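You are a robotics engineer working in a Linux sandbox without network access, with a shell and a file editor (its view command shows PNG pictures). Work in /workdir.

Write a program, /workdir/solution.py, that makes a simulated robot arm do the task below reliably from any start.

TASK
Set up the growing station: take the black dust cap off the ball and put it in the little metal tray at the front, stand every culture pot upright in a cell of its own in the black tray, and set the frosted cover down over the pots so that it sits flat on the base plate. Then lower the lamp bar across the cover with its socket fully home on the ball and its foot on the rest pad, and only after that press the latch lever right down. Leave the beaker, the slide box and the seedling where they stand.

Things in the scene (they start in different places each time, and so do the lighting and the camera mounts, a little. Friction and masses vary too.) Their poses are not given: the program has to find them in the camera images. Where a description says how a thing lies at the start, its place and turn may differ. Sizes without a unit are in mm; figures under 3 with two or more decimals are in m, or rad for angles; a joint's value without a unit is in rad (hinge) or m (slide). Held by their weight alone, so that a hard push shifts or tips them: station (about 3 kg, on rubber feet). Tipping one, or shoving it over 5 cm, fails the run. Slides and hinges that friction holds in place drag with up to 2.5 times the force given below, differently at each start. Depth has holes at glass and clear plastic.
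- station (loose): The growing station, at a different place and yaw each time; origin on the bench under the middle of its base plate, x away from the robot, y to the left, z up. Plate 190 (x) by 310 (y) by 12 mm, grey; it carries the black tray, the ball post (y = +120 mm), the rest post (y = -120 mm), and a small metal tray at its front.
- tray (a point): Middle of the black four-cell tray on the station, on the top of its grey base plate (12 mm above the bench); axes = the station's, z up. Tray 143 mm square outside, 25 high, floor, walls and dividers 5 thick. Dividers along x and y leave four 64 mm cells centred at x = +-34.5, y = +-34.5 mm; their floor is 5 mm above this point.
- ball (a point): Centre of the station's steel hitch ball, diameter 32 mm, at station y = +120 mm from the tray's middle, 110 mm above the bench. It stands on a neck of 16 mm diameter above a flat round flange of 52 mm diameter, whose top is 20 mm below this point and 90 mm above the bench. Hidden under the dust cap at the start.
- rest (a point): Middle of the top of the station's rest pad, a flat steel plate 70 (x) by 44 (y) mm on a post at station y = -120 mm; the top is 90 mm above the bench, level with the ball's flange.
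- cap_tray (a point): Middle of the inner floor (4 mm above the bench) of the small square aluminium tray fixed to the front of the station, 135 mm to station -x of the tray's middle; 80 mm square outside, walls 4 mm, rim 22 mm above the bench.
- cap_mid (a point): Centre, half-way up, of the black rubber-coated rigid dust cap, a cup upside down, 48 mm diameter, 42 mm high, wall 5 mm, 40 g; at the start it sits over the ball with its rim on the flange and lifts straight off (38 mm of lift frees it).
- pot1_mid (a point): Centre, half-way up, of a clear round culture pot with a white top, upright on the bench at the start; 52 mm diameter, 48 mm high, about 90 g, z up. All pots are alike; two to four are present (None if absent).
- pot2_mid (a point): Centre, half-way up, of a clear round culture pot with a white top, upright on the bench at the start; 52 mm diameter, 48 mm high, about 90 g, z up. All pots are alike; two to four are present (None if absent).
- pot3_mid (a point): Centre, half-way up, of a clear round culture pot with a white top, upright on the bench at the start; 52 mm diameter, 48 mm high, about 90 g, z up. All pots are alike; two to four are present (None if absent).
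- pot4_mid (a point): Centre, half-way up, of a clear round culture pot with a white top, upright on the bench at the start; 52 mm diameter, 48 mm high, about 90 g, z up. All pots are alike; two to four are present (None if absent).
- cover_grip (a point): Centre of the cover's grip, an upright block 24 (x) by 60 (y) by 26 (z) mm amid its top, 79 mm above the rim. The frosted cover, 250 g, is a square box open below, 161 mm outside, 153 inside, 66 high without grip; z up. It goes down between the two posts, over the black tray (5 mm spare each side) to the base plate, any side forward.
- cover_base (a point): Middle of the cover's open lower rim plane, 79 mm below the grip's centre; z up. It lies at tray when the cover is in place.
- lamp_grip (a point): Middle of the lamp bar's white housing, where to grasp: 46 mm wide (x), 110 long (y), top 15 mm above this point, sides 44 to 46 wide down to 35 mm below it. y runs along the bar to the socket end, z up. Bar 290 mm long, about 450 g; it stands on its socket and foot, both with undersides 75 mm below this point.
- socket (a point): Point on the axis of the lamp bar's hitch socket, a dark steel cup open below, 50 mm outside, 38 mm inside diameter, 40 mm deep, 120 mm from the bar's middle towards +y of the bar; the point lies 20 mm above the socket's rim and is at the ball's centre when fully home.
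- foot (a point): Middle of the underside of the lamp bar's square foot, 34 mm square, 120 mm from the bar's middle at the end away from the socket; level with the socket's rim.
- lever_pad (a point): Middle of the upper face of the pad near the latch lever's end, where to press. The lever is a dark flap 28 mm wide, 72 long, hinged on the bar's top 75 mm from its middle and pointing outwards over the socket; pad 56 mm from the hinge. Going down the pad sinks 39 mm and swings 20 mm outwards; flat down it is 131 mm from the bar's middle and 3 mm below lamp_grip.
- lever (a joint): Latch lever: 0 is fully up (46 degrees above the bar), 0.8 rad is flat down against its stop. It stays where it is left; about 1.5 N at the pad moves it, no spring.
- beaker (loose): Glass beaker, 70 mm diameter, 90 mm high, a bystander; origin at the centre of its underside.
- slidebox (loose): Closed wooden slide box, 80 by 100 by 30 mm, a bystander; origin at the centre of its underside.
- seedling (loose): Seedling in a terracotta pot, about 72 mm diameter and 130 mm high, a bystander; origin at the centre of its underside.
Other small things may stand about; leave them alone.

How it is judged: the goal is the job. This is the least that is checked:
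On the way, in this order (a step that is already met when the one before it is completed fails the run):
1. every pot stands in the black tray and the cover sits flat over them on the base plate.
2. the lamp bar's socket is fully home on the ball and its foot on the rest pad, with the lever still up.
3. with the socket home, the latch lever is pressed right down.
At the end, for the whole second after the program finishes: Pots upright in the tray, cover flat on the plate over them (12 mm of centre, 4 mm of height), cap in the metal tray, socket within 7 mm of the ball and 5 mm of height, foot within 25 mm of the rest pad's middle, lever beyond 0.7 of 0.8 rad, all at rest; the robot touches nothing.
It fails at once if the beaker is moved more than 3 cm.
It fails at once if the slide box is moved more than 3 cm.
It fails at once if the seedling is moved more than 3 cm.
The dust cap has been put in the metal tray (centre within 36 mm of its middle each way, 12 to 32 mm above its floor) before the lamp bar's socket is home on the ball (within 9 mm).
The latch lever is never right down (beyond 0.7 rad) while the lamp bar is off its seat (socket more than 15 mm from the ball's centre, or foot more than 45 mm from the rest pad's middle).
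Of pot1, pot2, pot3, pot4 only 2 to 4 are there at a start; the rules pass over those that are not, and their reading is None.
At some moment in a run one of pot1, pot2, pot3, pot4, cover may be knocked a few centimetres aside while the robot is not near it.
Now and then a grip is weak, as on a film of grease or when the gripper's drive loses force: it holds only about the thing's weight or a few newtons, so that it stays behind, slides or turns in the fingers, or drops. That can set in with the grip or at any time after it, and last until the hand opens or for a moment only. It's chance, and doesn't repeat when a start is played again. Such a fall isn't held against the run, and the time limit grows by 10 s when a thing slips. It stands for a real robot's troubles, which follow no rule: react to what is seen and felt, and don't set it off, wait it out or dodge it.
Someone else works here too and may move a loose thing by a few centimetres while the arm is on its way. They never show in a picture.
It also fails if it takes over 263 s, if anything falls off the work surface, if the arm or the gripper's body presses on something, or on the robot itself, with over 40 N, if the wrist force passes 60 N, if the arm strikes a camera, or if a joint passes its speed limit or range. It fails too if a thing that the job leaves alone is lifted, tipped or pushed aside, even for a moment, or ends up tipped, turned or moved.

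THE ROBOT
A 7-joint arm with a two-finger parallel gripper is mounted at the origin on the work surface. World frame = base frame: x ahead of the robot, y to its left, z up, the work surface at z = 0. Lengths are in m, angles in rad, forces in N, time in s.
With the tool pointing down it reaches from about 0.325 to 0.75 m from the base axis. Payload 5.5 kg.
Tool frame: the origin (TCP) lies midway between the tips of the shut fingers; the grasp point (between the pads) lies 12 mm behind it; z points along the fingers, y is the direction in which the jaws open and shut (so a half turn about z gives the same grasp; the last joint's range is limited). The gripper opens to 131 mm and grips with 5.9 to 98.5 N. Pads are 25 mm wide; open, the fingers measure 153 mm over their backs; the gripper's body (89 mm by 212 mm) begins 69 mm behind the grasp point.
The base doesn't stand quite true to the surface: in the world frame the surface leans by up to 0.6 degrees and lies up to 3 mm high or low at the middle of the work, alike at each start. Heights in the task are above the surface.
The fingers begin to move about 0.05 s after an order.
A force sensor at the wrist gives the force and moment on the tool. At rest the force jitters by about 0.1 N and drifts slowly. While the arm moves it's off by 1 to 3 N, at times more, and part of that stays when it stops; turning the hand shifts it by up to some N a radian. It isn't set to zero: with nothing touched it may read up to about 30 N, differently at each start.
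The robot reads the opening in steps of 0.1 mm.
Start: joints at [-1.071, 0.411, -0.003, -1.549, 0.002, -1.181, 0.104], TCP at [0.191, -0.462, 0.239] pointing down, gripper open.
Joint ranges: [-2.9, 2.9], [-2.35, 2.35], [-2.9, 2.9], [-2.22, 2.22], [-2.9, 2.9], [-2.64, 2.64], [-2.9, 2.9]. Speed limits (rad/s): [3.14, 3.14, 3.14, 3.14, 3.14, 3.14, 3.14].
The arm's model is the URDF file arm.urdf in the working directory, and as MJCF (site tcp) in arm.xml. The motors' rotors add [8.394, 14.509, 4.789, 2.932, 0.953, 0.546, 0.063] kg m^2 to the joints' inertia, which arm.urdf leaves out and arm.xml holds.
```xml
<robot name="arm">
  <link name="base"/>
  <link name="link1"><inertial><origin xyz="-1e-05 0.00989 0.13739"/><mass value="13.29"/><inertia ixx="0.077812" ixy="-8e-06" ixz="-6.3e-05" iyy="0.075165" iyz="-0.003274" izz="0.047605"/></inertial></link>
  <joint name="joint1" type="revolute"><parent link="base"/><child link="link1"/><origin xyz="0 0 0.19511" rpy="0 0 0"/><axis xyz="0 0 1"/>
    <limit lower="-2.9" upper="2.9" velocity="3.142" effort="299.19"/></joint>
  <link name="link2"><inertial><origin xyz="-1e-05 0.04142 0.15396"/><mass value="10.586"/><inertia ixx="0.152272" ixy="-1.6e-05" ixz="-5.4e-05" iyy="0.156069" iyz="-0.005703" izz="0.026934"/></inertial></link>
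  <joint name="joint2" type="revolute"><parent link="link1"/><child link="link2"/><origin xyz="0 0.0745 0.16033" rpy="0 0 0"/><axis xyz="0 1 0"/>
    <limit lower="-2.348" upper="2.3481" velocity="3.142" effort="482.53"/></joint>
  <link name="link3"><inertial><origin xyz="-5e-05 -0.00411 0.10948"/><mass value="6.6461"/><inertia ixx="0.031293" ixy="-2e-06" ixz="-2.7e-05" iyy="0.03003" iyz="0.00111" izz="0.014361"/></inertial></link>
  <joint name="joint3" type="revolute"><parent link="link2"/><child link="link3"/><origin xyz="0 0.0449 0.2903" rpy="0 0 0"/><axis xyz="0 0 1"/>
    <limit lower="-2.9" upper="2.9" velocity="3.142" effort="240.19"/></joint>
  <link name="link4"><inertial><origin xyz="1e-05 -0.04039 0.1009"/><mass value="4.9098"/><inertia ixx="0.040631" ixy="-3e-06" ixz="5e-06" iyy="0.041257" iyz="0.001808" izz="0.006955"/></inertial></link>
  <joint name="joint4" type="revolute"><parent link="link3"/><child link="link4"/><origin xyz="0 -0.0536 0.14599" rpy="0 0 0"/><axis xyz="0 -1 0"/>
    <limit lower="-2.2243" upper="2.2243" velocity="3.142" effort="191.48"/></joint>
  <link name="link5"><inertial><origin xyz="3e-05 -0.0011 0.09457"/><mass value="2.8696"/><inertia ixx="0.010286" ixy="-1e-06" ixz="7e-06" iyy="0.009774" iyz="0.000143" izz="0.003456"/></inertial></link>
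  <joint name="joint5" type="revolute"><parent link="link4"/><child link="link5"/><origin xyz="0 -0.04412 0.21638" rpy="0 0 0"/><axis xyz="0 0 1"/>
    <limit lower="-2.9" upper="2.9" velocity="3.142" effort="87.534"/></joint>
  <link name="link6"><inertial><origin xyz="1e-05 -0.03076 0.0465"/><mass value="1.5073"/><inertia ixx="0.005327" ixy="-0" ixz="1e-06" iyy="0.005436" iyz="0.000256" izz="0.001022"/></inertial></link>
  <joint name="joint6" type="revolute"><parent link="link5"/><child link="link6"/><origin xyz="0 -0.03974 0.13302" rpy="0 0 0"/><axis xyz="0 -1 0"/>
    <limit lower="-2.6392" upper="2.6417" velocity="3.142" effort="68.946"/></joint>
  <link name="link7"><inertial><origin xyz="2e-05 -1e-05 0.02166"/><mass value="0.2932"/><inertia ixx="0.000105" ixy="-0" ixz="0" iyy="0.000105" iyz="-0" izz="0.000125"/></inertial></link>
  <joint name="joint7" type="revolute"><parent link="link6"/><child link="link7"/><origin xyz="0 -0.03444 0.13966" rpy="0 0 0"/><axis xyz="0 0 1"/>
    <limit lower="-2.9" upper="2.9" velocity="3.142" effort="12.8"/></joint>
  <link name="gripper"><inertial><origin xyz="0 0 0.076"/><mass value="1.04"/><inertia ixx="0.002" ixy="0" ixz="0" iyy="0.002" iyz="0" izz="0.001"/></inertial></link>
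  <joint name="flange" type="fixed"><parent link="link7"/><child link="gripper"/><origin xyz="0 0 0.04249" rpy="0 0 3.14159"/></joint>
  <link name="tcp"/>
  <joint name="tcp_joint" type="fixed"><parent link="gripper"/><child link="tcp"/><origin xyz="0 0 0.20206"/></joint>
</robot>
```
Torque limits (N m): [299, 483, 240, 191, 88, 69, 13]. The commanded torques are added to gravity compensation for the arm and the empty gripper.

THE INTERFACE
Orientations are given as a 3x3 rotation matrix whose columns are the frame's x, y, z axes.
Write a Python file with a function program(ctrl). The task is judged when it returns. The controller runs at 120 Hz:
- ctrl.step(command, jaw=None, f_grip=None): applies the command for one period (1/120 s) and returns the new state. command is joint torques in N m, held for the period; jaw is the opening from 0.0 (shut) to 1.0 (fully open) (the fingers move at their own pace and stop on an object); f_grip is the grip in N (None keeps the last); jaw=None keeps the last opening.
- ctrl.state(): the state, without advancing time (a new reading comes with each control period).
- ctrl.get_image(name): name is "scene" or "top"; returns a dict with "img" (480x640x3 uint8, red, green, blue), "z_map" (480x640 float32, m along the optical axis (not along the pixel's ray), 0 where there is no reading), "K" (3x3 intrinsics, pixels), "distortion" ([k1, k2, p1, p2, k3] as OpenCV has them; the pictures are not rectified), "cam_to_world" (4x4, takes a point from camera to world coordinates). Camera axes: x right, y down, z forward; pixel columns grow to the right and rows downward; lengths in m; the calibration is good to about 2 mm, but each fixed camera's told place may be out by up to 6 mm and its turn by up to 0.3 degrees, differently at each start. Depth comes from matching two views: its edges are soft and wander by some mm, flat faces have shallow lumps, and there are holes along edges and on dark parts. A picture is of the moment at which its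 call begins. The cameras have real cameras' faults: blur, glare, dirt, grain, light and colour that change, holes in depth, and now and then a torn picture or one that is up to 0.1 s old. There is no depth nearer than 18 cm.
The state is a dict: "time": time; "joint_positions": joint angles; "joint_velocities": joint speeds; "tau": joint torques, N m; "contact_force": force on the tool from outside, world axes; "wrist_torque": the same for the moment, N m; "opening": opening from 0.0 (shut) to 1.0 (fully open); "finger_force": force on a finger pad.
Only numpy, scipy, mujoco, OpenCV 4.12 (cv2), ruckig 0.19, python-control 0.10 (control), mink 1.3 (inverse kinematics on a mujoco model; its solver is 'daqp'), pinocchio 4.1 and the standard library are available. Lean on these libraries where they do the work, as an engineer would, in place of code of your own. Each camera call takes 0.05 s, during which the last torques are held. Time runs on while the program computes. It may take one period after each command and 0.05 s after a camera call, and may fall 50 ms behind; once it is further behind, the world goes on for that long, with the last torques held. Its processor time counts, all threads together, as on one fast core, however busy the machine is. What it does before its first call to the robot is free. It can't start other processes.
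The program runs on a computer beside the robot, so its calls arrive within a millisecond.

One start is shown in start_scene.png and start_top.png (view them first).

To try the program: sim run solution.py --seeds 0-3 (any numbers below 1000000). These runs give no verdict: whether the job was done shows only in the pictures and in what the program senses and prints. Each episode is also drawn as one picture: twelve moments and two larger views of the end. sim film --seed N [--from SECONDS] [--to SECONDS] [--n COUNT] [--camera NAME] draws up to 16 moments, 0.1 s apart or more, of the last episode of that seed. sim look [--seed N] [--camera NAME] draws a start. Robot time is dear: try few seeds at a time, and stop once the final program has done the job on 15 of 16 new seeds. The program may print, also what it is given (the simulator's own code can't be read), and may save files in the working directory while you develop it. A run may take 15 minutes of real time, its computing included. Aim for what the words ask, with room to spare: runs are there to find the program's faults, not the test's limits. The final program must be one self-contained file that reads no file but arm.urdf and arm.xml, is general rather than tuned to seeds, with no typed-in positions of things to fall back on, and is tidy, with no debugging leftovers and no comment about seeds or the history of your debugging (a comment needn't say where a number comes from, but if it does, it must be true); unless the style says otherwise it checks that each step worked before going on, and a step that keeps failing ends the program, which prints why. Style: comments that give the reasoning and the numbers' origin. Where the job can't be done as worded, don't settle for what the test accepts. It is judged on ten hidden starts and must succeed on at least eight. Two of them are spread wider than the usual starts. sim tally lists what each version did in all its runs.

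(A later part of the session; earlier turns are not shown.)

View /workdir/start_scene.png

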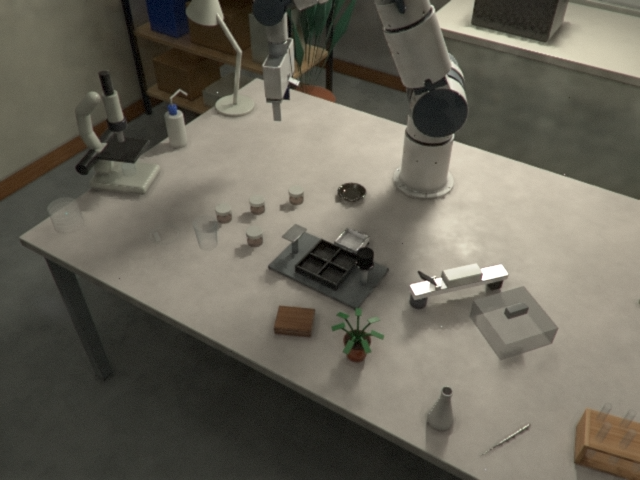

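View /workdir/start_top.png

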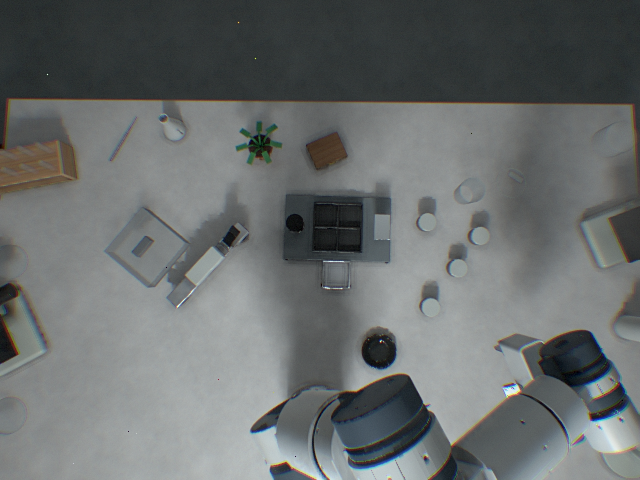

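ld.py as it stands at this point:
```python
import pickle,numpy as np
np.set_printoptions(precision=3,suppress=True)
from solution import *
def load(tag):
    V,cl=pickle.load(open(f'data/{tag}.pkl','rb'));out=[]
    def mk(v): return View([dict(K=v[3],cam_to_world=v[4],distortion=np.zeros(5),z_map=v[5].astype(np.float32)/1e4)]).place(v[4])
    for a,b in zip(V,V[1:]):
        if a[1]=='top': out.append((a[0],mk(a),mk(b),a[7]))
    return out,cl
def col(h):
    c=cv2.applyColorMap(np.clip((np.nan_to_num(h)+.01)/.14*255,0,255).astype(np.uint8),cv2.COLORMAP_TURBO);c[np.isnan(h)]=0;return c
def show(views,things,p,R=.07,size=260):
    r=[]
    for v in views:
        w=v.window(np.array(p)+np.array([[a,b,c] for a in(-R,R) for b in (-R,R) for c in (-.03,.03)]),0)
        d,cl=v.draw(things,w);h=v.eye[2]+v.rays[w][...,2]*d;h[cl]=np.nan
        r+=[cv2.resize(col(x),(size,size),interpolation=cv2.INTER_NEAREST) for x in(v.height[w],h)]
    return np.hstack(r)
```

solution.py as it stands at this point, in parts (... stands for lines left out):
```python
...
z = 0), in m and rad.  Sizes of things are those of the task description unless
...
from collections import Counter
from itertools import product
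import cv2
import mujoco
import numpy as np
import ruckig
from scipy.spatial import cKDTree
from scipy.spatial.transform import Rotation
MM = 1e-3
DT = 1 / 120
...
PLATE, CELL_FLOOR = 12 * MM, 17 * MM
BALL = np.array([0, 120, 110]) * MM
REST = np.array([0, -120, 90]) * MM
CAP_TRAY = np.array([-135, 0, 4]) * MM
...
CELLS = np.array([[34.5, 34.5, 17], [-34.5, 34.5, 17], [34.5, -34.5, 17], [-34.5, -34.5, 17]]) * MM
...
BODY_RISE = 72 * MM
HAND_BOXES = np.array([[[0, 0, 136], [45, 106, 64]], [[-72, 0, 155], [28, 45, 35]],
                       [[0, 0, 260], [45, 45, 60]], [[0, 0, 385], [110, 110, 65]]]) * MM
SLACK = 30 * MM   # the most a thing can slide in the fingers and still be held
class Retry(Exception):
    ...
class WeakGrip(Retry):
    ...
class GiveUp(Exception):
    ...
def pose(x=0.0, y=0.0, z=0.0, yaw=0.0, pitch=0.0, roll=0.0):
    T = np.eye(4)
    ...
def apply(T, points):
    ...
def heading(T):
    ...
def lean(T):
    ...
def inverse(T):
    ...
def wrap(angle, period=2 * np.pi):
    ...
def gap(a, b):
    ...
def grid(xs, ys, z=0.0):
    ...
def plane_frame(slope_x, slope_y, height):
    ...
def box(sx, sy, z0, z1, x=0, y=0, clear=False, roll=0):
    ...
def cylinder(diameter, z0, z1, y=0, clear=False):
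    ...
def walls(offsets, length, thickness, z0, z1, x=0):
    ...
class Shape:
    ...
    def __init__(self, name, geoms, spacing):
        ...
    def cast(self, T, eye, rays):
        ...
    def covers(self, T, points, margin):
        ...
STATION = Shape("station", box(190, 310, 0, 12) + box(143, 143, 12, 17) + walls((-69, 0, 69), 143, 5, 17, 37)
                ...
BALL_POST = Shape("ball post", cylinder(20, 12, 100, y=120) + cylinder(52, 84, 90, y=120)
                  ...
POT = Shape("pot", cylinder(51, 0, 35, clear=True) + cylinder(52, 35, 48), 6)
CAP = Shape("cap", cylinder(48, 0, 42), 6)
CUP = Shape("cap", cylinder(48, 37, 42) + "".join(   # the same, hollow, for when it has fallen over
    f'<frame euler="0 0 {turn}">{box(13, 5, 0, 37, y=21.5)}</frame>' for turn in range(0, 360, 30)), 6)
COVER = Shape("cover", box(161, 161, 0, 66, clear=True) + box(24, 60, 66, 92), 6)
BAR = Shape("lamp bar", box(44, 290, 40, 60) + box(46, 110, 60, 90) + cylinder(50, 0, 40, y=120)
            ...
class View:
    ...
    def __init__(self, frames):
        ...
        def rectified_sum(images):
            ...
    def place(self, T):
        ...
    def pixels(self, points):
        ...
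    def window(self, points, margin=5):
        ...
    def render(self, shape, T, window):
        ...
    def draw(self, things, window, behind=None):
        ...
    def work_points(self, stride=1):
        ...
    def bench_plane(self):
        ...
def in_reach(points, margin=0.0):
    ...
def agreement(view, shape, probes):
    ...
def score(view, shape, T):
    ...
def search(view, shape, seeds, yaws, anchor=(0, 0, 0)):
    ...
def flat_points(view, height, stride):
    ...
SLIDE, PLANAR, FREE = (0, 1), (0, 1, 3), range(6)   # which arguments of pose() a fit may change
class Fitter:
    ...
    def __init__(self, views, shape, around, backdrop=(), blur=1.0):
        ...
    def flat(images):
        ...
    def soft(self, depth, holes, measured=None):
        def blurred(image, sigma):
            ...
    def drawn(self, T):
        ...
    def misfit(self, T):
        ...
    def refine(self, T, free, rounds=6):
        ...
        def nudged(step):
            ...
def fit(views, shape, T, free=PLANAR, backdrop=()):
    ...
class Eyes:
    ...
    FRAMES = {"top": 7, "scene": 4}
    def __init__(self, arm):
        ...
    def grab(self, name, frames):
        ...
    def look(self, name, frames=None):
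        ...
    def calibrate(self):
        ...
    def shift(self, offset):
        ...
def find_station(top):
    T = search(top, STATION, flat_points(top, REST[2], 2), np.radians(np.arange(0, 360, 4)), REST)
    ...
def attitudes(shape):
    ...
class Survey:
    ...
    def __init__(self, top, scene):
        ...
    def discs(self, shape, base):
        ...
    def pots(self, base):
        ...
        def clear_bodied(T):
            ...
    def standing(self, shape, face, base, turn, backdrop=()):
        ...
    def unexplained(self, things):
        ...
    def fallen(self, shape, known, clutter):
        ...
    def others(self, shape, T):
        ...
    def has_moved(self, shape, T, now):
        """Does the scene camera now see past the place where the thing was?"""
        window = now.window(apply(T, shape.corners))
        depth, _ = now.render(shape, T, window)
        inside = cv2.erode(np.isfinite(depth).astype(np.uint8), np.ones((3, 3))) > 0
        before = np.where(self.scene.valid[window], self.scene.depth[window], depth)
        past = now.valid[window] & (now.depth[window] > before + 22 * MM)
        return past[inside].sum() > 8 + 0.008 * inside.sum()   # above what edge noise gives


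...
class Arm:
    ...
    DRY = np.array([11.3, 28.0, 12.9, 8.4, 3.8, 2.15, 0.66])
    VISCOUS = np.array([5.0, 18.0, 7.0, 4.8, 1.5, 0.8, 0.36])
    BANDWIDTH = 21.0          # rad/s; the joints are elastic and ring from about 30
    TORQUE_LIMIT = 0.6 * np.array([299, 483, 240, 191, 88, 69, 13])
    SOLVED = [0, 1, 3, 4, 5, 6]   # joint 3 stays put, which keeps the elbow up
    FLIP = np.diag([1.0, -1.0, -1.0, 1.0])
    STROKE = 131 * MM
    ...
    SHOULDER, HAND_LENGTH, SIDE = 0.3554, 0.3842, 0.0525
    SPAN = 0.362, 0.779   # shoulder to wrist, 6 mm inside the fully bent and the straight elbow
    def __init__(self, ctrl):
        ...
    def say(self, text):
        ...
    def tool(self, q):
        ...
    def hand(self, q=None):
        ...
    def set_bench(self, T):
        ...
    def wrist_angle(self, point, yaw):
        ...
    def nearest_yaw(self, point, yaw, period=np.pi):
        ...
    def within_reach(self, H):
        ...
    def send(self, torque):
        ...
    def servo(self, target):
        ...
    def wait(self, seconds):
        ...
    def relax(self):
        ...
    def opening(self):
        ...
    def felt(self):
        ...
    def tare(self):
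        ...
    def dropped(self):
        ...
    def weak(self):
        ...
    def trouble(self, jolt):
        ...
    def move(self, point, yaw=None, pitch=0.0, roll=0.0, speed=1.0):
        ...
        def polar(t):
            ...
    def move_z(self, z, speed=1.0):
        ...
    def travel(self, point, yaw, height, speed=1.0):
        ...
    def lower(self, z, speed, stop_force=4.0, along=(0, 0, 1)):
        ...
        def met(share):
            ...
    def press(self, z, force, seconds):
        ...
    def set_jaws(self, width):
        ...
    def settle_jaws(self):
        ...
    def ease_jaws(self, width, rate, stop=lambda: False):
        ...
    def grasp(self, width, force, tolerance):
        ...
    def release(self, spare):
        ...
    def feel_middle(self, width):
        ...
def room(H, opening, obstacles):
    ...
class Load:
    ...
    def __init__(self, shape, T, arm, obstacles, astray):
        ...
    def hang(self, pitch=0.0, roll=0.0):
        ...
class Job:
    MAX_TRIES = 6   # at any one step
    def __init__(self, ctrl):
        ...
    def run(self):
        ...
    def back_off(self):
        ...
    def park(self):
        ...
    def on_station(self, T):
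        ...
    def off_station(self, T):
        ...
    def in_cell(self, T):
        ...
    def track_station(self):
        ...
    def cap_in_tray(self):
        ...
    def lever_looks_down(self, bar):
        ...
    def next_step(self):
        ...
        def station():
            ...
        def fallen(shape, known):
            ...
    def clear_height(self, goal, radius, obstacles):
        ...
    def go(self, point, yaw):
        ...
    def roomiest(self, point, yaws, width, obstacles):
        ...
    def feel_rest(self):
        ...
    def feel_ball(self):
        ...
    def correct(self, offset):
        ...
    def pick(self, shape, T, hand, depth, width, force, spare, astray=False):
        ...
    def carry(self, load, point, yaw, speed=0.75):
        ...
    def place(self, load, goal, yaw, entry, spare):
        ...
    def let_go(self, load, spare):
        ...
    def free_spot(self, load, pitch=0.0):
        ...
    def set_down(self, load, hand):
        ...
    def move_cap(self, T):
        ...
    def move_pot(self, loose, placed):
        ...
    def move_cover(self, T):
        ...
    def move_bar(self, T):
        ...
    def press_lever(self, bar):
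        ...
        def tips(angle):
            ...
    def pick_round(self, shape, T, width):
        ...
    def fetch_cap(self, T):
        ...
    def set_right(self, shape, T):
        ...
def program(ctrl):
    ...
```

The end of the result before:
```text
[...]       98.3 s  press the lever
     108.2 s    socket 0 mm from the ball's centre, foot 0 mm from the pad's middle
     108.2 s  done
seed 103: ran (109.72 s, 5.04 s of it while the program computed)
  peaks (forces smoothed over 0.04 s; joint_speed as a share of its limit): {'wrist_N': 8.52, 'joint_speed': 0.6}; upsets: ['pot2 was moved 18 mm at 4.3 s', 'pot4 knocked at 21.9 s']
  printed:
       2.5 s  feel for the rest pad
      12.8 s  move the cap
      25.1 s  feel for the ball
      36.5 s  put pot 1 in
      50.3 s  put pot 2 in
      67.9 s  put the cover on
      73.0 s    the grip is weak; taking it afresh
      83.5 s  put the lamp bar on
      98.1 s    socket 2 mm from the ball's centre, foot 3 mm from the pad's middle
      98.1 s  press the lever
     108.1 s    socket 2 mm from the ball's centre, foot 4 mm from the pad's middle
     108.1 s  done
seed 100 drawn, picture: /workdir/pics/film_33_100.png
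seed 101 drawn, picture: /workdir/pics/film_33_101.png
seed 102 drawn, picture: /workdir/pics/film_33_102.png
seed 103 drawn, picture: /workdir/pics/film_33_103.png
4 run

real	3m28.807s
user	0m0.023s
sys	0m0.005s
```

```bash
cd /workdir; cat > ends.py <<'E'
import cv2,sys,glob,numpy as np,os
r=[]
for s in sys.argv[1:]:
    f=max(glob.glob(f'pics/film_*_{s}.png'),key=os.path.getmtime);im=cv2.imread(f)
    x=np.hstack([cv2.resize(im[70:190,50:250],(467,280)),cv2.resize(im[800:1040,110:510],(467,280)),cv2.resize(im[830:1010,740:1040],(467,280),interpolation=cv2.INTER_CUBIC)])
    cv2.putText(x,s,(5,20),0,.7,(0,255,255),2);r.append(x)
cv2.imwrite('v.png',np.vstack(r))
E
python3 ends.py 100 101 102 103
```

View /workdir/v.png

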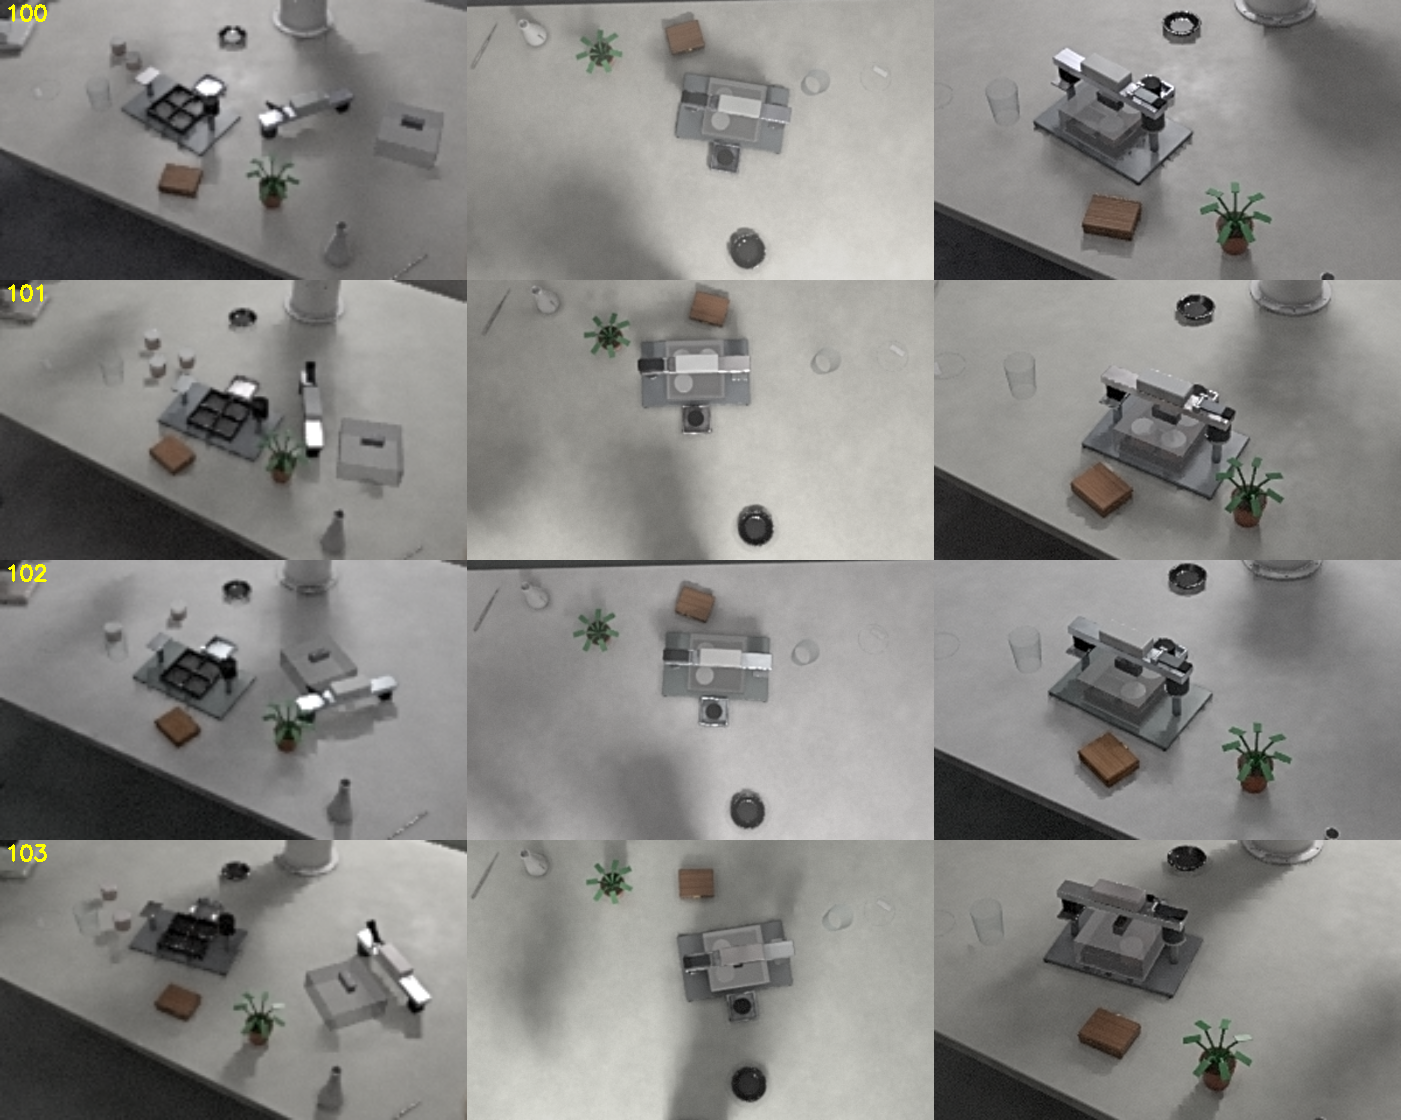

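```bash
cd /workdir; cat > t4.py <<'E'
from ld import *
for tag in ('r08188','r02349','r27872'):
    S=load(tag)[0]
    for a,b in zip(S[1:8],S[2:9]):
        A,B=Survey(a[1],a[2]),Survey(b[1],b[2]);o=[]
        for sh,f in((POT,lambda s:s.pots(0)),(COVER,lambda s:[s.standing(COVER,.092,0,180)]),(BAR,lambda s:[s.standing(BAR,.09,0,360)])):
            for T in f(A):
                if T is not None:
                    d=min([gap(T[:,3],U[:,3]) for U in f(B) if U is not None]+[1]);m=A.has_moved(sh,T,b[2])
                    if m or d>.004:o.append((sh.name,round(d*1e3),bool(m)))
        if o:print(tag,a[0],o)
# synthetic shifts
a=load('r70368')[0][1];A=Survey(a[1],a[2]);import copy
for sh,T in((POT,A.pots(0)[0]),(COVER,A.standing(COVER,.092,0,180)),(BAR,A.standing(BAR,.09,0,360))):
    def syn(U):
        v=copy.copy(a[2]);d,c=v.draw([(sh,U)],np.s_[:,:]);v.depth=cv2.GaussianBlur(d.astype(np.float32),(0,0),1);v.valid=~c;return v
    A2=copy.copy(A);A2.scene=syn(T)
    print(sh.name,[(k,sum(A2.has_moved(sh,T,syn(T@pose(k*MM*np.cos(t),k*MM*np.sin(t)))) for t in np.arange(8)*np.pi/4)) for k in (6,10,15,20,30)])
E
python3 t4.py
```

```text
r08188 25.1667 [('pot', 6, False), ('pot', 6, False), ('cover', 6, False), ('lamp bar', 6, False)]
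r08188 36.525 [('pot', 20, True)]
r08188 62.4 [('pot', 296, True)]
r02349 36.1583 [('pot', 191, True)]
r02349 46.375 [('cover', 44, True)]
r27872 25.8167 [('cover', 73, True)]
r27872 37.8417 [('pot', 238, True)]
r27872 51.1667 [('pot', 1000, True)]
r27872 64.575 [('cover', 1000, True), ('lamp bar', 9, True)]
r27872 78.2833 [('lamp bar', 1, True)]
r27872 100.7833 [('cover', 1000, True), ('lamp bar', 1, True)]
pot [(6, np.int64(2)), (10, np.int64(7)), (15, np.int64(7)), (20, np.int64(7)), (30, np.int64(8))]
cover [(6, np.int64(4)), (10, np.int64(7)), (15, np.int64(7)), (20, np.int64(8)), (30, np.int64(8))]
lamp bar [(6, np.int64(8)), (10, np.int64(8)), (15, np.int64(8)), (20, np.int64(8)), (30, np.int64(8))]
```

```bash
cd /workdir; cat > e5.py <<'E'
exec(open('ed.py').read())
cut("        depth, _ = now.render(shape, T, window)","        return past[inside]",'''        depth, clear = now.render(shape, T, window)
        inside = cv2.erode(np.isfinite(depth).astype(np.uint8), np.ones((3, 3))) > 0
        # Where it was solid the depth must have grown; where it was clear any depth that is not in front will do.
        limit = np.where(self.scene.valid[window], self.scene.depth[window] + 22 * MM,
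                         depth + np.where(clear, -10, 22) * MM)
        past = now.valid[window] & (now.depth[window] > limit)
''')
save()
E
python3 e5.py; python3 t4.py; awk 'length>120' solution.py | wc -l; python3 -m pyflakes solution.py 2>&1 | head; sed -n '/^class Arm/,/^def room/p' solution.py; sed -n '/    def place(self, load/,$p' solution.py
```

```text
r08188 25.1667 [('pot', 6, False), ('pot', 6, False), ('cover', 6, False), ('lamp bar', 6, False)]
r08188 36.525 [('pot', 20, True)]
r08188 62.4 [('pot', 296, True)]
r02349 36.1583 [('pot', 191, True)]
r02349 46.375 [('cover', 44, True)]
r27872 25.8167 [('cover', 73, True)]
r27872 37.8417 [('pot', 238, True)]
r27872 51.1667 [('pot', 1000, True)]
r27872 64.575 [('cover', 1000, True), ('lamp bar', 9, True)]
r27872 78.2833 [('lamp bar', 1, True)]
r27872 100.7833 [('cover', 1000, True), ('lamp bar', 1, True)]
pot [(6, np.int64(5)), (10, np.int64(8)), (15, np.int64(8)), (20, np.int64(8)), (30, np.int64(8))]
cover [(6, np.int64(8)), (10, np.int64(8)), (15, np.int64(8)), (20, np.int64(8)), (30, np.int64(8))]
lamp bar [(6, np.int64(8)), (10, np.int64(8)), (15, np.int64(8)), (20, np.int64(8)), (30, np.int64(8))]
0
class Arm:
    """Torque control of the hand's pose (x, y, z, yaw, pitch, roll).

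    The hand frame is the tool frame turned over, so pitch and roll are zero with the
    fingers pointing down; the jaws move along its y axis.
    """

    # Dry (N m) and viscous (N m s) joint friction, fitted to logged free moves.
    DRY = np.array([11.3, 28.0, 12.9, 8.4, 3.8, 2.15, 0.66])
    VISCOUS = np.array([5.0, 18.0, 7.0, 4.8, 1.5, 0.8, 0.36])
    BANDWIDTH = 21.0          # rad/s; the joints are elastic and ring from about 30
    TORQUE_LIMIT = 0.6 * np.array([299, 483, 240, 191, 88, 69, 13])
    SOLVED = [0, 1, 3, 4, 5, 6]   # joint 3 stays put, which keeps the elbow up
    FLIP = np.diag([1.0, -1.0, -1.0, 1.0])
    STROKE = 131 * MM
    # From arm.xml: the shoulder's height, TCP to wrist, and the wrist's offset from the arm's plane.
    SHOULDER, HAND_LENGTH, SIDE = 0.3554, 0.3842, 0.0525
    SPAN = 0.362, 0.779   # shoulder to wrist, 6 mm inside the fully bent and the straight elbow

    def __init__(self, ctrl):
        self.model = mujoco.MjModel.from_xml_path("arm.xml")
        self.model.opt.gravity[:] = 0   # the robot compensates gravity itself
        self.data = mujoco.MjData(self.model)
        self.ctrl, self.state = ctrl, ctrl.state()
        self.q, self.qd = np.array(self.state["joint_positions"]), np.zeros(7)
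        self.force = np.array(self.state["contact_force"])
        self.zero = self.force.copy()
        self.jaw, self.grip, self.held_width, self.grip_was_firm = 1.0, 30.0, None, False
        self.set_bench(np.eye(4))

    def say(self, text):
        print(f"{self.state['time']:6.1f} s  {text}")

    # -- kinematics

    def tool(self, q):
        self.data.qpos[:] = q
        mujoco.mj_forward(self.model, self.data)
        T = np.eye(4)
        T[:3, :3], T[:3, 3] = self.data.site_xmat[0].reshape(3, 3), self.data.site_xpos[0]
        return T

    def hand(self, q=None):
        """Pose of the hand in the bench frame, as measured unless joint angles are given."""
        return inverse(self.bench) @ self.tool(self.state["joint_positions"] if q is None else q) @ self.FLIP

    def set_bench(self, T):
        self.bench = T
        H = self.hand(self.q)
        yaw, pitch, roll = Rotation.from_matrix(H[:3, :3]).as_euler("ZYX")
        # The yaw is not wrapped: with the hand down it is joint 1 minus joint 7.
        turned = self.q[0] - self.q[6]
        self.target = np.r_[H[:3, 3], turned + wrap(yaw - turned), pitch, roll]

    def wrist_angle(self, point, yaw):
        """Angle of joint 7 with the hand down at this place and yaw."""
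        return np.arctan2(point[1], point[0]) + np.arcsin(self.SIDE / np.hypot(*point[:2])) - yaw

    def nearest_yaw(self, point, yaw, period=np.pi):
        """The equivalent yaw that turns the wrist least and keeps it well inside its range."""
        options = yaw + period * np.arange(-8, 9)
        angles = self.wrist_angle(point, options)
        return options[np.argmin(abs(angles - self.q[6]) + 100 * (abs(angles) > 2.6))]

    def within_reach(self, H):
        """Hand pose H (base frame), leant about the fingertips if the elbow could not span it otherwise.

        The lean sets in smoothly over the last 10 mm of span, so the joint speeds have no jumps.
        """
        wanted, ease = None, 10 * MM
        for _ in range(3):
            wrist = apply(H, [0, 0, self.HAND_LENGTH])
            r = np.hypot(*wrist[:2])
            outward, flat = np.r_[wrist[:2] / r, 0], np.sqrt(r ** 2 - self.SIDE ** 2)
            line = outward * flat + [0, 0, wrist[2] - self.SHOULDER]
            span = np.linalg.norm(line)
            if wanted is None:
                easy = np.clip(span, self.SPAN[0] + ease, self.SPAN[1] - ease)
                wanted = easy + ease * np.tanh((span - easy) / ease)
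            if abs(wanted - span) < 1e-7:
                break
            axis = np.cross([0, 0, 1], outward)
            rate = np.cross(axis, H[:3, 2] * self.HAND_LENGTH) @ line / span
            H[:3, :3] = cv2.Rodrigues(axis * (wanted - span) / max(rate, 0.1))[0] @ H[:3, :3]
        return H

    # -- one control period

    def send(self, torque):
        self.state = self.ctrl.step(torque, jaw=self.jaw, f_grip=self.grip)
        self.force += 0.5 * (self.state["contact_force"] - self.force)

    def servo(self, target):
        """Computed torque with friction feed-forward towards the next point of a smooth path."""
        self.target = np.array(target, float)
        goal, q, J = self.within_reach(self.bench @ pose(*target)) @ self.FLIP, self.q.copy(), np.zeros((6, 7))
        for _ in range(2):
            T = self.tool(q)
            mujoco.mj_jacSite(self.model, self.data, J[:3], J[3:], 0)
            error = np.r_[goal[:3, 3] - T[:3, 3], cv2.Rodrigues(goal[:3, :3] @ T[:3, :3].T)[0].ravel()]
            A = J[:, self.SOLVED]
            q[self.SOLVED] += np.linalg.solve(A.T @ A + 1e-5 * np.eye(6), A.T @ error)
        q = np.clip(q, *(self.model.jnt_range + [0.015, -0.015]).T)
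        qd = (q - self.q) / DT
        qd /= max(1.0, abs(qd).max() / 2.6)   # the speed limit is 3.14 rad/s
        qdd = np.clip((qd - self.qd) / DT, -8, 8)
        lag, w, inertia = self.q - self.state["joint_positions"], self.BANDWIDTH, np.zeros((7, 7))
        self.q, self.qd = self.q + qd * DT, qd

        self.data.qvel[:] = qd
        self.tool(self.state["joint_positions"])
        mujoco.mj_fullM(self.model, self.data, inertia)
        torque = inertia @ (qdd + w * w * lag + 1.7 * w * (qd - self.state["joint_velocities"]))
        # Only 90 % of the dry friction is cancelled: more would make the joints hunt.
        torque += 0.9 * self.DRY * np.clip((qd + 5 * lag) / 0.003, -1, 1) + self.VISCOUS * qd
        self.send(np.clip(torque + self.data.qfrc_bias, -self.TORQUE_LIMIT, self.TORQUE_LIMIT))

    def wait(self, seconds):
        for _ in range(round(seconds / DT)):
            self.servo(self.target)

    def relax(self):
        """Leave the arm to its joint friction, which holds it still while we look and think."""
        self.wait(0.1)
        self.send(np.zeros(7))

    # -- senses

    @property
    def opening(self):
        return self.state["opening"] * self.STROKE

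    @property
    def felt(self):
        return self.force - self.zero

    def tare(self):
        """The sensor's offset changes with every move, so it is zeroed before each contact."""
        self.wait(0.08)
        readings = []
        for _ in range(8):
            self.wait(DT)
            readings.append(self.state["contact_force"])
        self.zero = np.mean(readings, 0)

    def dropped(self):
        return self.held_width is not None and self.opening < self.held_width - 8 * MM

    def weak(self):
        return self.state["finger_force"] < 0.7 * self.grip

    def trouble(self, jolt):
        if self.dropped():
            return Retry("it fell out of the hand")
        if self.grip_was_firm and self.weak():
            self.grip_was_firm = False
            return WeakGrip("the grip has gone weak")
        return Retry("the hand bumped into something") if jolt > 14 else None   # free moves show up to 8 N

    # -- motions

    def move(self, point, yaw=None, pitch=0.0, roll=0.0, speed=1.0):
        """Jerk-limited move, straight in cylinder coordinates so that it goes round the base.

        Brakes and raises Retry if the grip fails or the hand runs into something.
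        """
        def polar(t):
            x, y, z, yaw, *leaning = t
            return [np.hypot(x, y), np.arctan2(y, x), z, yaw - np.arctan2(y, x), *leaning]

        planner, plan, out = ruckig.Ruckig(6, DT), ruckig.InputParameter(6), ruckig.OutputParameter(6)
        plan.current_position = polar(self.target)
        plan.target_position = polar([*point, self.target[3] if yaw is None else yaw, pitch, roll])
        limits = np.array([0.3, 1.3, 0.28, 1.9, 0.8, 0.8]) * speed
        if max(plan.current_position[0], plan.target_position[0]) > 0.72:
            limits[[0, 2]] *= 0.5   # a nearly straight elbow turns fast
        plan.max_velocity, plan.max_acceleration, plan.max_jerk = (list(limits * k) for k in (1, 3.2, 20))
        plan.synchronization = ruckig.Synchronization.Phase
        usual, trouble, result = self.force.copy(), None, ruckig.Result.Working
        while result == ruckig.Result.Working:
            result = planner.update(plan, out)
            out.pass_to_input(plan)
            r, angle, z, turn, *leaning = out.new_position
            self.servo([r * np.cos(angle), r * np.sin(angle), z, angle + turn, *leaning])
            usual += 0.06 * (self.force - usual)   # follows the sensor's offset as the hand turns
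            if trouble is None:
                trouble = self.trouble(np.linalg.norm(self.force - usual))
                if trouble is not None:
                    plan.control_interface = ruckig.ControlInterface.Velocity
                    plan.max_acceleration, plan.max_jerk = list(limits * 6), list(limits * 150)
        if trouble is not None:
            raise trouble

    def move_z(self, z, speed=1.0):
        x, y, _, *angles = self.target
        self.move([x, y, z], *angles, speed=speed)

    def travel(self, point, yaw, height, speed=1.0):
        """Rise to `height`, cross at that height or higher, and come down to `point`."""
        if self.target[2] < height:
            self.move_z(height, speed)
        self.move([*point[:2], max(height, point[2])], yaw, speed=speed)
        self.move(point, speed=speed)

    def lower(self, z, speed, stop_force=4.0, along=(0, 0, 1)):
        """Go down to z, straight or `along` a line; stop early and return True on meeting something."""
        def met(share):
            return max(self.felt[2], np.hypot(*self.felt[:2]) / 2) > share * stop_force

        self.tare()
        v = 0.0
        while self.target[2] > z + 0.05 * MM:
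            if met(1):
                v = 0.0
                self.wait(0.1)
                if met(0.5):   # a real touch lasts; the sensor's noise in motion does not
                    return True
            if self.dropped():
                raise Retry("it fell out of the hand")
            # 0.3 m/s^2 up and down: gentle enough not to show on the force sensor.
            v = min(v + 0.3 * DT, speed, np.sqrt(0.6 * (self.target[2] - z)))
            self.servo(self.target - np.r_[along, 0, 0, 0] * v * DT)
        return False

    def press(self, z, force, seconds):
        """After a touch, keep pressing down while giving way sideways, until z or a standstill.

        The damping, 1800 N s/m, is slow enough to be stable against steel.
        """
        velocity, trail = np.zeros(3), []
        for _ in range(round(seconds / DT)):
            side = self.felt[:2]
            side = side * max(0.0, 1 - 1.0 / max(np.hypot(*side), 1e-6))   # 1 N of dead band
            velocity += 0.3 * (np.r_[side, self.felt[2] - force] / 1800 - velocity)
            self.servo(self.target + np.r_[np.clip(velocity, -0.01, 0.01) * DT, 0, 0, 0])
            trail.append(self.hand()[:3, 3])
            still = len(trail) > 60 and np.linalg.norm(trail[-1] - trail[-50]) < 0.25 * MM
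            if trail[-1][2] < z or self.dropped() or (still and self.felt[2] > 0.6 * force):
                break

    # -- the gripper

    def set_jaws(self, width):
        self.jaw = float(np.clip(width / self.STROKE, 0, 1))
        self.held_width, self.grip_was_firm = None, False

    def settle_jaws(self):
        """Wait until the fingers have stopped."""
        self.wait(0.12)
        for _ in range(30):
            before = self.opening
            self.wait(0.06)
            if abs(self.opening - before) < 0.25 * MM:
                break

    def ease_jaws(self, width, rate, stop=lambda: False):
        """Move the fingers at `rate` m/s instead of their own brisk pace."""
        start = self.opening
        for w in np.linspace(start, width, int(abs(width - start) / rate / DT) + 2):
            self.set_jaws(w)
            self.wait(DT)
            if stop():
                break

    def grasp(self, width, force, tolerance):
        """Close gently, so that the thing slides to the middle, then squeeze.

        A grip that the pads report as weak is opened and taken afresh.
        """
        for _ in range(3):
            self.grip = 12.0
            self.ease_jaws(width - tolerance, 0.08)
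            self.set_jaws(0)
            self.settle_jaws()
            self.grip = force
            self.wait(0.25)
            if abs(self.opening - width) > tolerance:
                raise Retry(f"the fingers closed to {self.opening / MM:.0f} mm, not {width / MM:.0f}")
            if not self.weak():
                self.held_width, self.grip_was_firm = self.opening, True
                return
            self.say("  the grip is weak; taking it afresh")
            self.release(12 * MM)
        raise Retry("no firm grip")

    def release(self, spare):
        self.ease_jaws(self.opening + spare, 0.06)
        self.wait(0.15)

    def feel_middle(self, width):
        """Middle, along the jaws, of a fixed part that stands between the open fingers.

        The fingers close with their least force until one of them is stopped.  Both move
        alike, so the part is off-centre by half the spare opening, on the side it pushes to.
        """
        opening, self.grip = self.opening, 5.9
        self.tare()
        H = self.hand()
        self.ease_jaws(width - 3 * MM, 0.03, lambda: abs(self.felt @ H[:3, 1]) > 1.5)
        side = np.sign(self.felt @ H[:3, 1])
        self.wait(0.1)
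        spare = self.opening - width
        middle = apply(self.hand(), [0, side * max(spare, 0) / 2, 0])
        self.set_jaws(opening)
        self.settle_jaws()
        if spare < -2 * MM:
            raise Retry("felt nothing between the fingers")
        return middle


# ---------------------------------------------------------------- the job

def room(H, opening, obstacles):
    def place(self, load, goal, yaw, entry, spare):
        """Put the load's underside down at `goal`; from `entry` above it, it can catch on an edge."""
        arm, point = self.arm, goal + [0, 0, load.hang()]
        over = point + [0, 0, entry + 8 * MM]
        try:
            try:
                self.carry(load, over, yaw)
            except WeakGrip as reason:
                # Get it down by the shortest way: to a free spot if that is much nearer than its goal.
                spot = self.free_spot(load)
                if spot is not None and 2 * gap(spot, arm.target) < gap(goal, arm.target):
                    raise
                self.say(f"  {reason}; going on gently")
                over[2] = min(over[2] + SLACK, max(over[2], arm.target[2]))
                if gap(goal, arm.target) < 1 * MM:
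                    arm.move(over, yaw, speed=0.4)
                else:
                    self.carry(load, over, yaw, 0.5)
            arm.lower(point[2] - 7 * MM, 0.02)
            if arm.hand()[2, 3] > point[2] + 4 * MM:
                arm.press(point[2] + 2 * MM, 8.0, 10.0)
            # Stopped a little high, it is home but has slid in the fingers.  Edges are at least 18 mm up.
            if arm.hand()[2, 3] > point[2] + 14 * MM:
                raise Retry("it does not go in")
        except Retry as reason:
            if arm.dropped():
                raise
            self.say(f"  {reason}; setting it down")
            return self.set_down(load, self.free_spot(load))
        self.let_go(load, spare)

    def let_go(self, load, spare):
        arm = self.arm
        arm.release(spare)
        # Back out along the fingers, and rise over the thing's top.
        arm.move(arm.target[:3] + pose(*arm.target)[:3, 2] * 35 * MM, *arm.target[3:])
        if load.shape is BAR:   # its lever stands 33 mm over the housing
            arm.move_z(arm.target[2] + 45 * MM)

    def free_spot(self, load, pitch=0.0):
        """Nearest hand pose (x, y, z, yaw, pitch, roll) at which the load can be stood on the bench, or None.

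        A hand that has to lean does so across the arm's line, which the wrist can do at any reach.
        """
        arm = self.arm
        if pitch == 0 and gap(arm.target, load.origin) < 2 * MM and not load.astray:
            return load.origin
        arm.relax()
        spots = grid(np.arange(0.2, 0.7, 0.02), np.arange(-0.6, 0.6, 0.02))
        spots = np.vstack([arm.target[:3] * [1, 1, 0], spots])
        r = np.hypot(*spots[:, :2].T)
        spots = spots[(r > 0.42) & (r < (0.6 if abs(pitch) > 0.3 else 0.7))]
        tree, z = cKDTree(load.obstacles[:, :2]), load.hang(pitch)
        outline = apply(pose(pitch=pitch) @ load.in_hand, np.vstack([load.shape.corners, load.shape.probes[::5]]))
        for spot in spots[np.argsort(np.hypot(*(spots - arm.target[:3])[:, :2].T))]:
            if abs(pitch) > 0.3:
                yaws = np.arctan2(spot[1], spot[0]) + np.array([-0.5, 0.5]) * np.pi
            else:
                yaws = arm.target[3] + np.array([0, 0.25, -0.25, 0.5, -0.5]) * np.pi
            for yaw in yaws[abs(arm.wrist_angle(spot, yaws)) < 2.6]:
                if (tree.query(apply(pose(*spot, yaw), outline)[:, :2])[0].min() > 25 * MM
                        and room(pose(*spot[:2], z, yaw, pitch), arm.opening + 26 * MM, load.obstacles) > 15 * MM):
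                    return np.r_[spot[:2], z, yaw, pitch, 0]
        return None

    def set_down(self, load, hand):
        arm = self.arm
        if hand is None:
            raise GiveUp(f"there is no room to set the {load.shape.name} down")
        arm.grip_was_firm = False   # there is nothing better to do about a weak grip than this
        if gap(arm.target, hand) > 2 * MM or abs(arm.target[3:] - hand[3:]).max() > 0.02:
            self.carry(load, np.r_[hand[:2], max(hand[2], load.hang()) + SLACK + 20 * MM], hand[3], 0.6)
        arm.move([*hand[:2], min(arm.target[2], hand[2] + SLACK)], *hand[3:])
        arm.lower(hand[2] - 20 * MM, 0.025)
        # Loosely held, a thing that has touched down askew turns flat.
        arm.grip = 5.9
        arm.press(hand[2] - 3 * MM, 5.0, 1.0)
        self.let_go(load, 20 * MM)
        if abs(hand[4]) > 0.3:
            arm.move([*arm.target[:2], 0.2])

    # -- the steps

    def move_cap(self, T):
        """The fingertips stay 22 mm up the cap, so that they stop above the metal tray's rim."""
        yaw = self.arm.nearest_yaw(T[:3, 3], heading(self.station) + np.pi / 2)
        load = self.pick(CAP, T, [*apply(T, [0, 0, 22 * MM]), yaw], 20 * MM, 48 * MM, 30, 26 * MM)
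        self.place(load, apply(self.station, CAP_TRAY), yaw, 18 * MM, 10 * MM)

    def move_pot(self, loose, placed):
        """Take the pot with most room round it, by its upper half: a cell's walls are 20 mm high."""
        tips, yaws = [0, 0, 24 * MM], np.radians(np.arange(0, 180, 10))
        grasps = [self.roomiest(apply(T, tips), yaws, 52 * MM, self.survey.others(POT, T)) for T in loose]
        (_, yaw, spare), T = max(zip(grasps, loose), key=lambda pair: pair[0][0])
        load = self.pick(POT, T, [*apply(T, tips), yaw], 24 * MM, 52 * MM, 35, spare)
        cell = next(c for c in CELLS if all(gap(self.on_station(P), c) > 30 * MM for P in placed))
        goal = apply(self.station, cell)
        # Jaws along the tray's diagonal pass between the neighbours and keep the body off the ball.
        yaw = self.arm.nearest_yaw(goal, heading(self.station) + np.arctan2(cell[1], cell[0]) + np.pi / 2)
        self.place(load, goal, yaw, 20 * MM, 14 * MM)

    def move_cover(self, T):
        """The pads square the cover up to the hand, so its yaw needs no further care."""
        yaw = self.arm.nearest_yaw(T[:3, 3], heading(T) + np.pi / 2)
        load = self.pick(COVER, T, [*apply(T, [0, 0, 70 * MM]), yaw], 22 * MM, 24 * MM, 60, 36 * MM)
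        goal = apply(self.station, [0, 0, PLATE])
        self.place(load, goal, self.arm.nearest_yaw(goal, heading(self.station), np.pi / 2), 25 * MM, 24 * MM)

    def move_bar(self, T):
        """Of the two ways to hold it and to turn it, take the one farthest from the wrist's limits."""
        goal, angle = apply(self.station, [0, 0, REST[2]]), self.arm.wrist_angle
        yaws = wrap(heading(T) + np.pi / 2) + np.pi * np.arange(-2, 3)
        turns = wrap(heading(self.station) - heading(T)) + 2 * np.pi * np.arange(-1, 2)
        yaw, turn = min(product(yaws, turns), key=lambda o: max(abs(angle(T[:3, 3], o[0])), abs(angle(goal, sum(o)))))
        load = self.pick(BAR, T, [*apply(T, [0, 0, 62 * MM]), yaw], 28 * MM, 46 * MM, 90, 30 * MM)
        self.place(load, goal, yaw + turn, 36 * MM, 24 * MM)   # the ball's top is 36 mm over the flange

    def press_lever(self, bar):
        """Follow the pad's arc with the outer edge of the shut fingers, then feel for the stop."""
        arm = self.arm
        along = bar[:3, 1]
        middle = apply(self.station, BALL * [1, 1, 0]) - along * BALL[1]

        def tips(angle):
            """The pad is 56 mm from the hinge and 4 mm off its line, and 72 mm up when flat."""
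            rise = 0.8 - angle
            y = 75 * MM + 56 * MM * np.cos(rise) - 4 * MM * np.sin(rise)
            z = 68 * MM + 56 * MM * np.sin(rise) + 4 * MM * np.cos(rise)
            return middle + along * (y - 12.5 * MM) + [0, 0, REST[2] + z]

        arm.set_jaws(0)
        arm.grip = 40
        self.go(tips(0) + [0, 0, 6 * MM], arm.nearest_yaw(tips(0), heading(bar) + np.pi / 2))
        arm.lower(tips(0)[2], 0.02)
        for angle in np.linspace(0, 0.95, round(2.8 / DT)):
            arm.servo([*tips(angle), *arm.target[3:]])
            if arm.felt[2] > 9:   # it takes at most 2.5 times 1.5 N to move
                break
        arm.press(tips(0.95)[2], 9.0, 0.6)
        # 0.1 rad short of the stop the pad would be 5.6 mm higher.
        self.lever_felt = arm.felt[2] > 4 and arm.hand()[2, 3] < tips(0.8)[2] + 2.5 * MM
        arm.move_z(tips(0)[2])

    # -- after a fall

    def pick_round(self, shape, T, width):
        """Grasp a fallen pot or cap across its middle."""
        point, axis = apply(T, shape.middle), T[:3, 2]
        level = np.hypot(*axis[:2]) < 0.2
        yaws = np.radians(np.arange(0, 180, 10)) if level else [np.arctan2(axis[1], axis[0])]
        obstacles = self.survey.others(shape, T)
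        # Deep enough for a good hold, but no deeper than there is room for.
        _, yaw, spare, tips = max(
            (*self.roomiest(tips, yaws, width, obstacles), tuple(tips))
            for tips in (point - [0, 0, depth * MM] for depth in ((0,) if level else (4, 9))))
        return np.r_[tips, yaw, 0, 0], spare

    def fetch_cap(self, T):
        hand, spare = self.pick_round(CUP, T, 48 * MM)
        load = self.pick(CUP, T, hand, 35 * MM, 48 * MM, 30, spare, astray=True)
        goal = apply(self.station, CAP_TRAY)
        self.place(load, goal, self.arm.nearest_yaw(goal, heading(self.station) + np.pi / 2), 24 * MM, 8 * MM)

    def set_right(self, shape, T):
        """Pick up a thing that lies anyhow and stand it on a free part of the bench.

        The hand takes it from above and then leans over to bring it upright, or near
        enough to fall that way.  An upturned pot needs two goes.
        """
        arm = self.arm
        if shape is POT:
            (hand, spare), width, force = self.pick_round(POT, T, 52 * MM), 52 * MM, 35
        else:
            if lean(T) < 0.9:
                axis, spare = 0, 36 * MM
                centre, width = (82 * MM, 24 * MM) if shape is COVER else (76 * MM, 46 * MM)
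            elif shape is BAR and lean(T) < 2.2:   # on its side: hold the housing by its ends
                axis, centre, width, spare = 1, 78 * MM, 110 * MM, 16 * MM
            else:
                raise GiveUp(f"the {shape.name} has turned over and cannot be grasped")
            jaws, force = T[:3, axis], 70
            yaw = arm.nearest_yaw(T[:3, 3], np.arctan2(jaws[1], jaws[0]) + np.pi / 2)
            roll = np.arcsin(jaws[2]) * np.sign(jaws @ pose(yaw=yaw)[:3, 1])
            hand = np.r_[apply(T, [0, 0, centre]) - 9 * MM * pose(yaw=yaw, roll=roll)[:3, 2], yaw, 0, roll]
        # The bracket is on the hand's -x side; it must come to the top when the hand leans.
        if T[:3, 2] @ pose(*hand)[:3, 0] > 0.3:
            for yaw in hand[3] + np.array([-np.pi, np.pi]):
                if abs(arm.wrist_angle(hand, yaw)) < 2.8:
                    hand[3], hand[5] = yaw, -hand[5]
        load = self.pick(shape, T, hand, 35 * MM, width, force, spare, astray=True)
        self.side = np.sign(hand[1])
        up = load.in_hand[:3, 2]
        pitch = np.pi if up[2] < -0.8 else -np.arctan2(up[0], up[2])
        # The limits keep the gripper's body off the bench; the bar is held higher up than a pot.
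        self.set_down(load, self.free_spot(load, np.clip(pitch, -0.5, 1.4 if shape is BAR else 1.1)))


def program(ctrl):
    job = Job(ctrl)
    try:
        job.run()
        job.say("done")
    except GiveUp as reason:
        job.say(f"stopped: {reason}")
```

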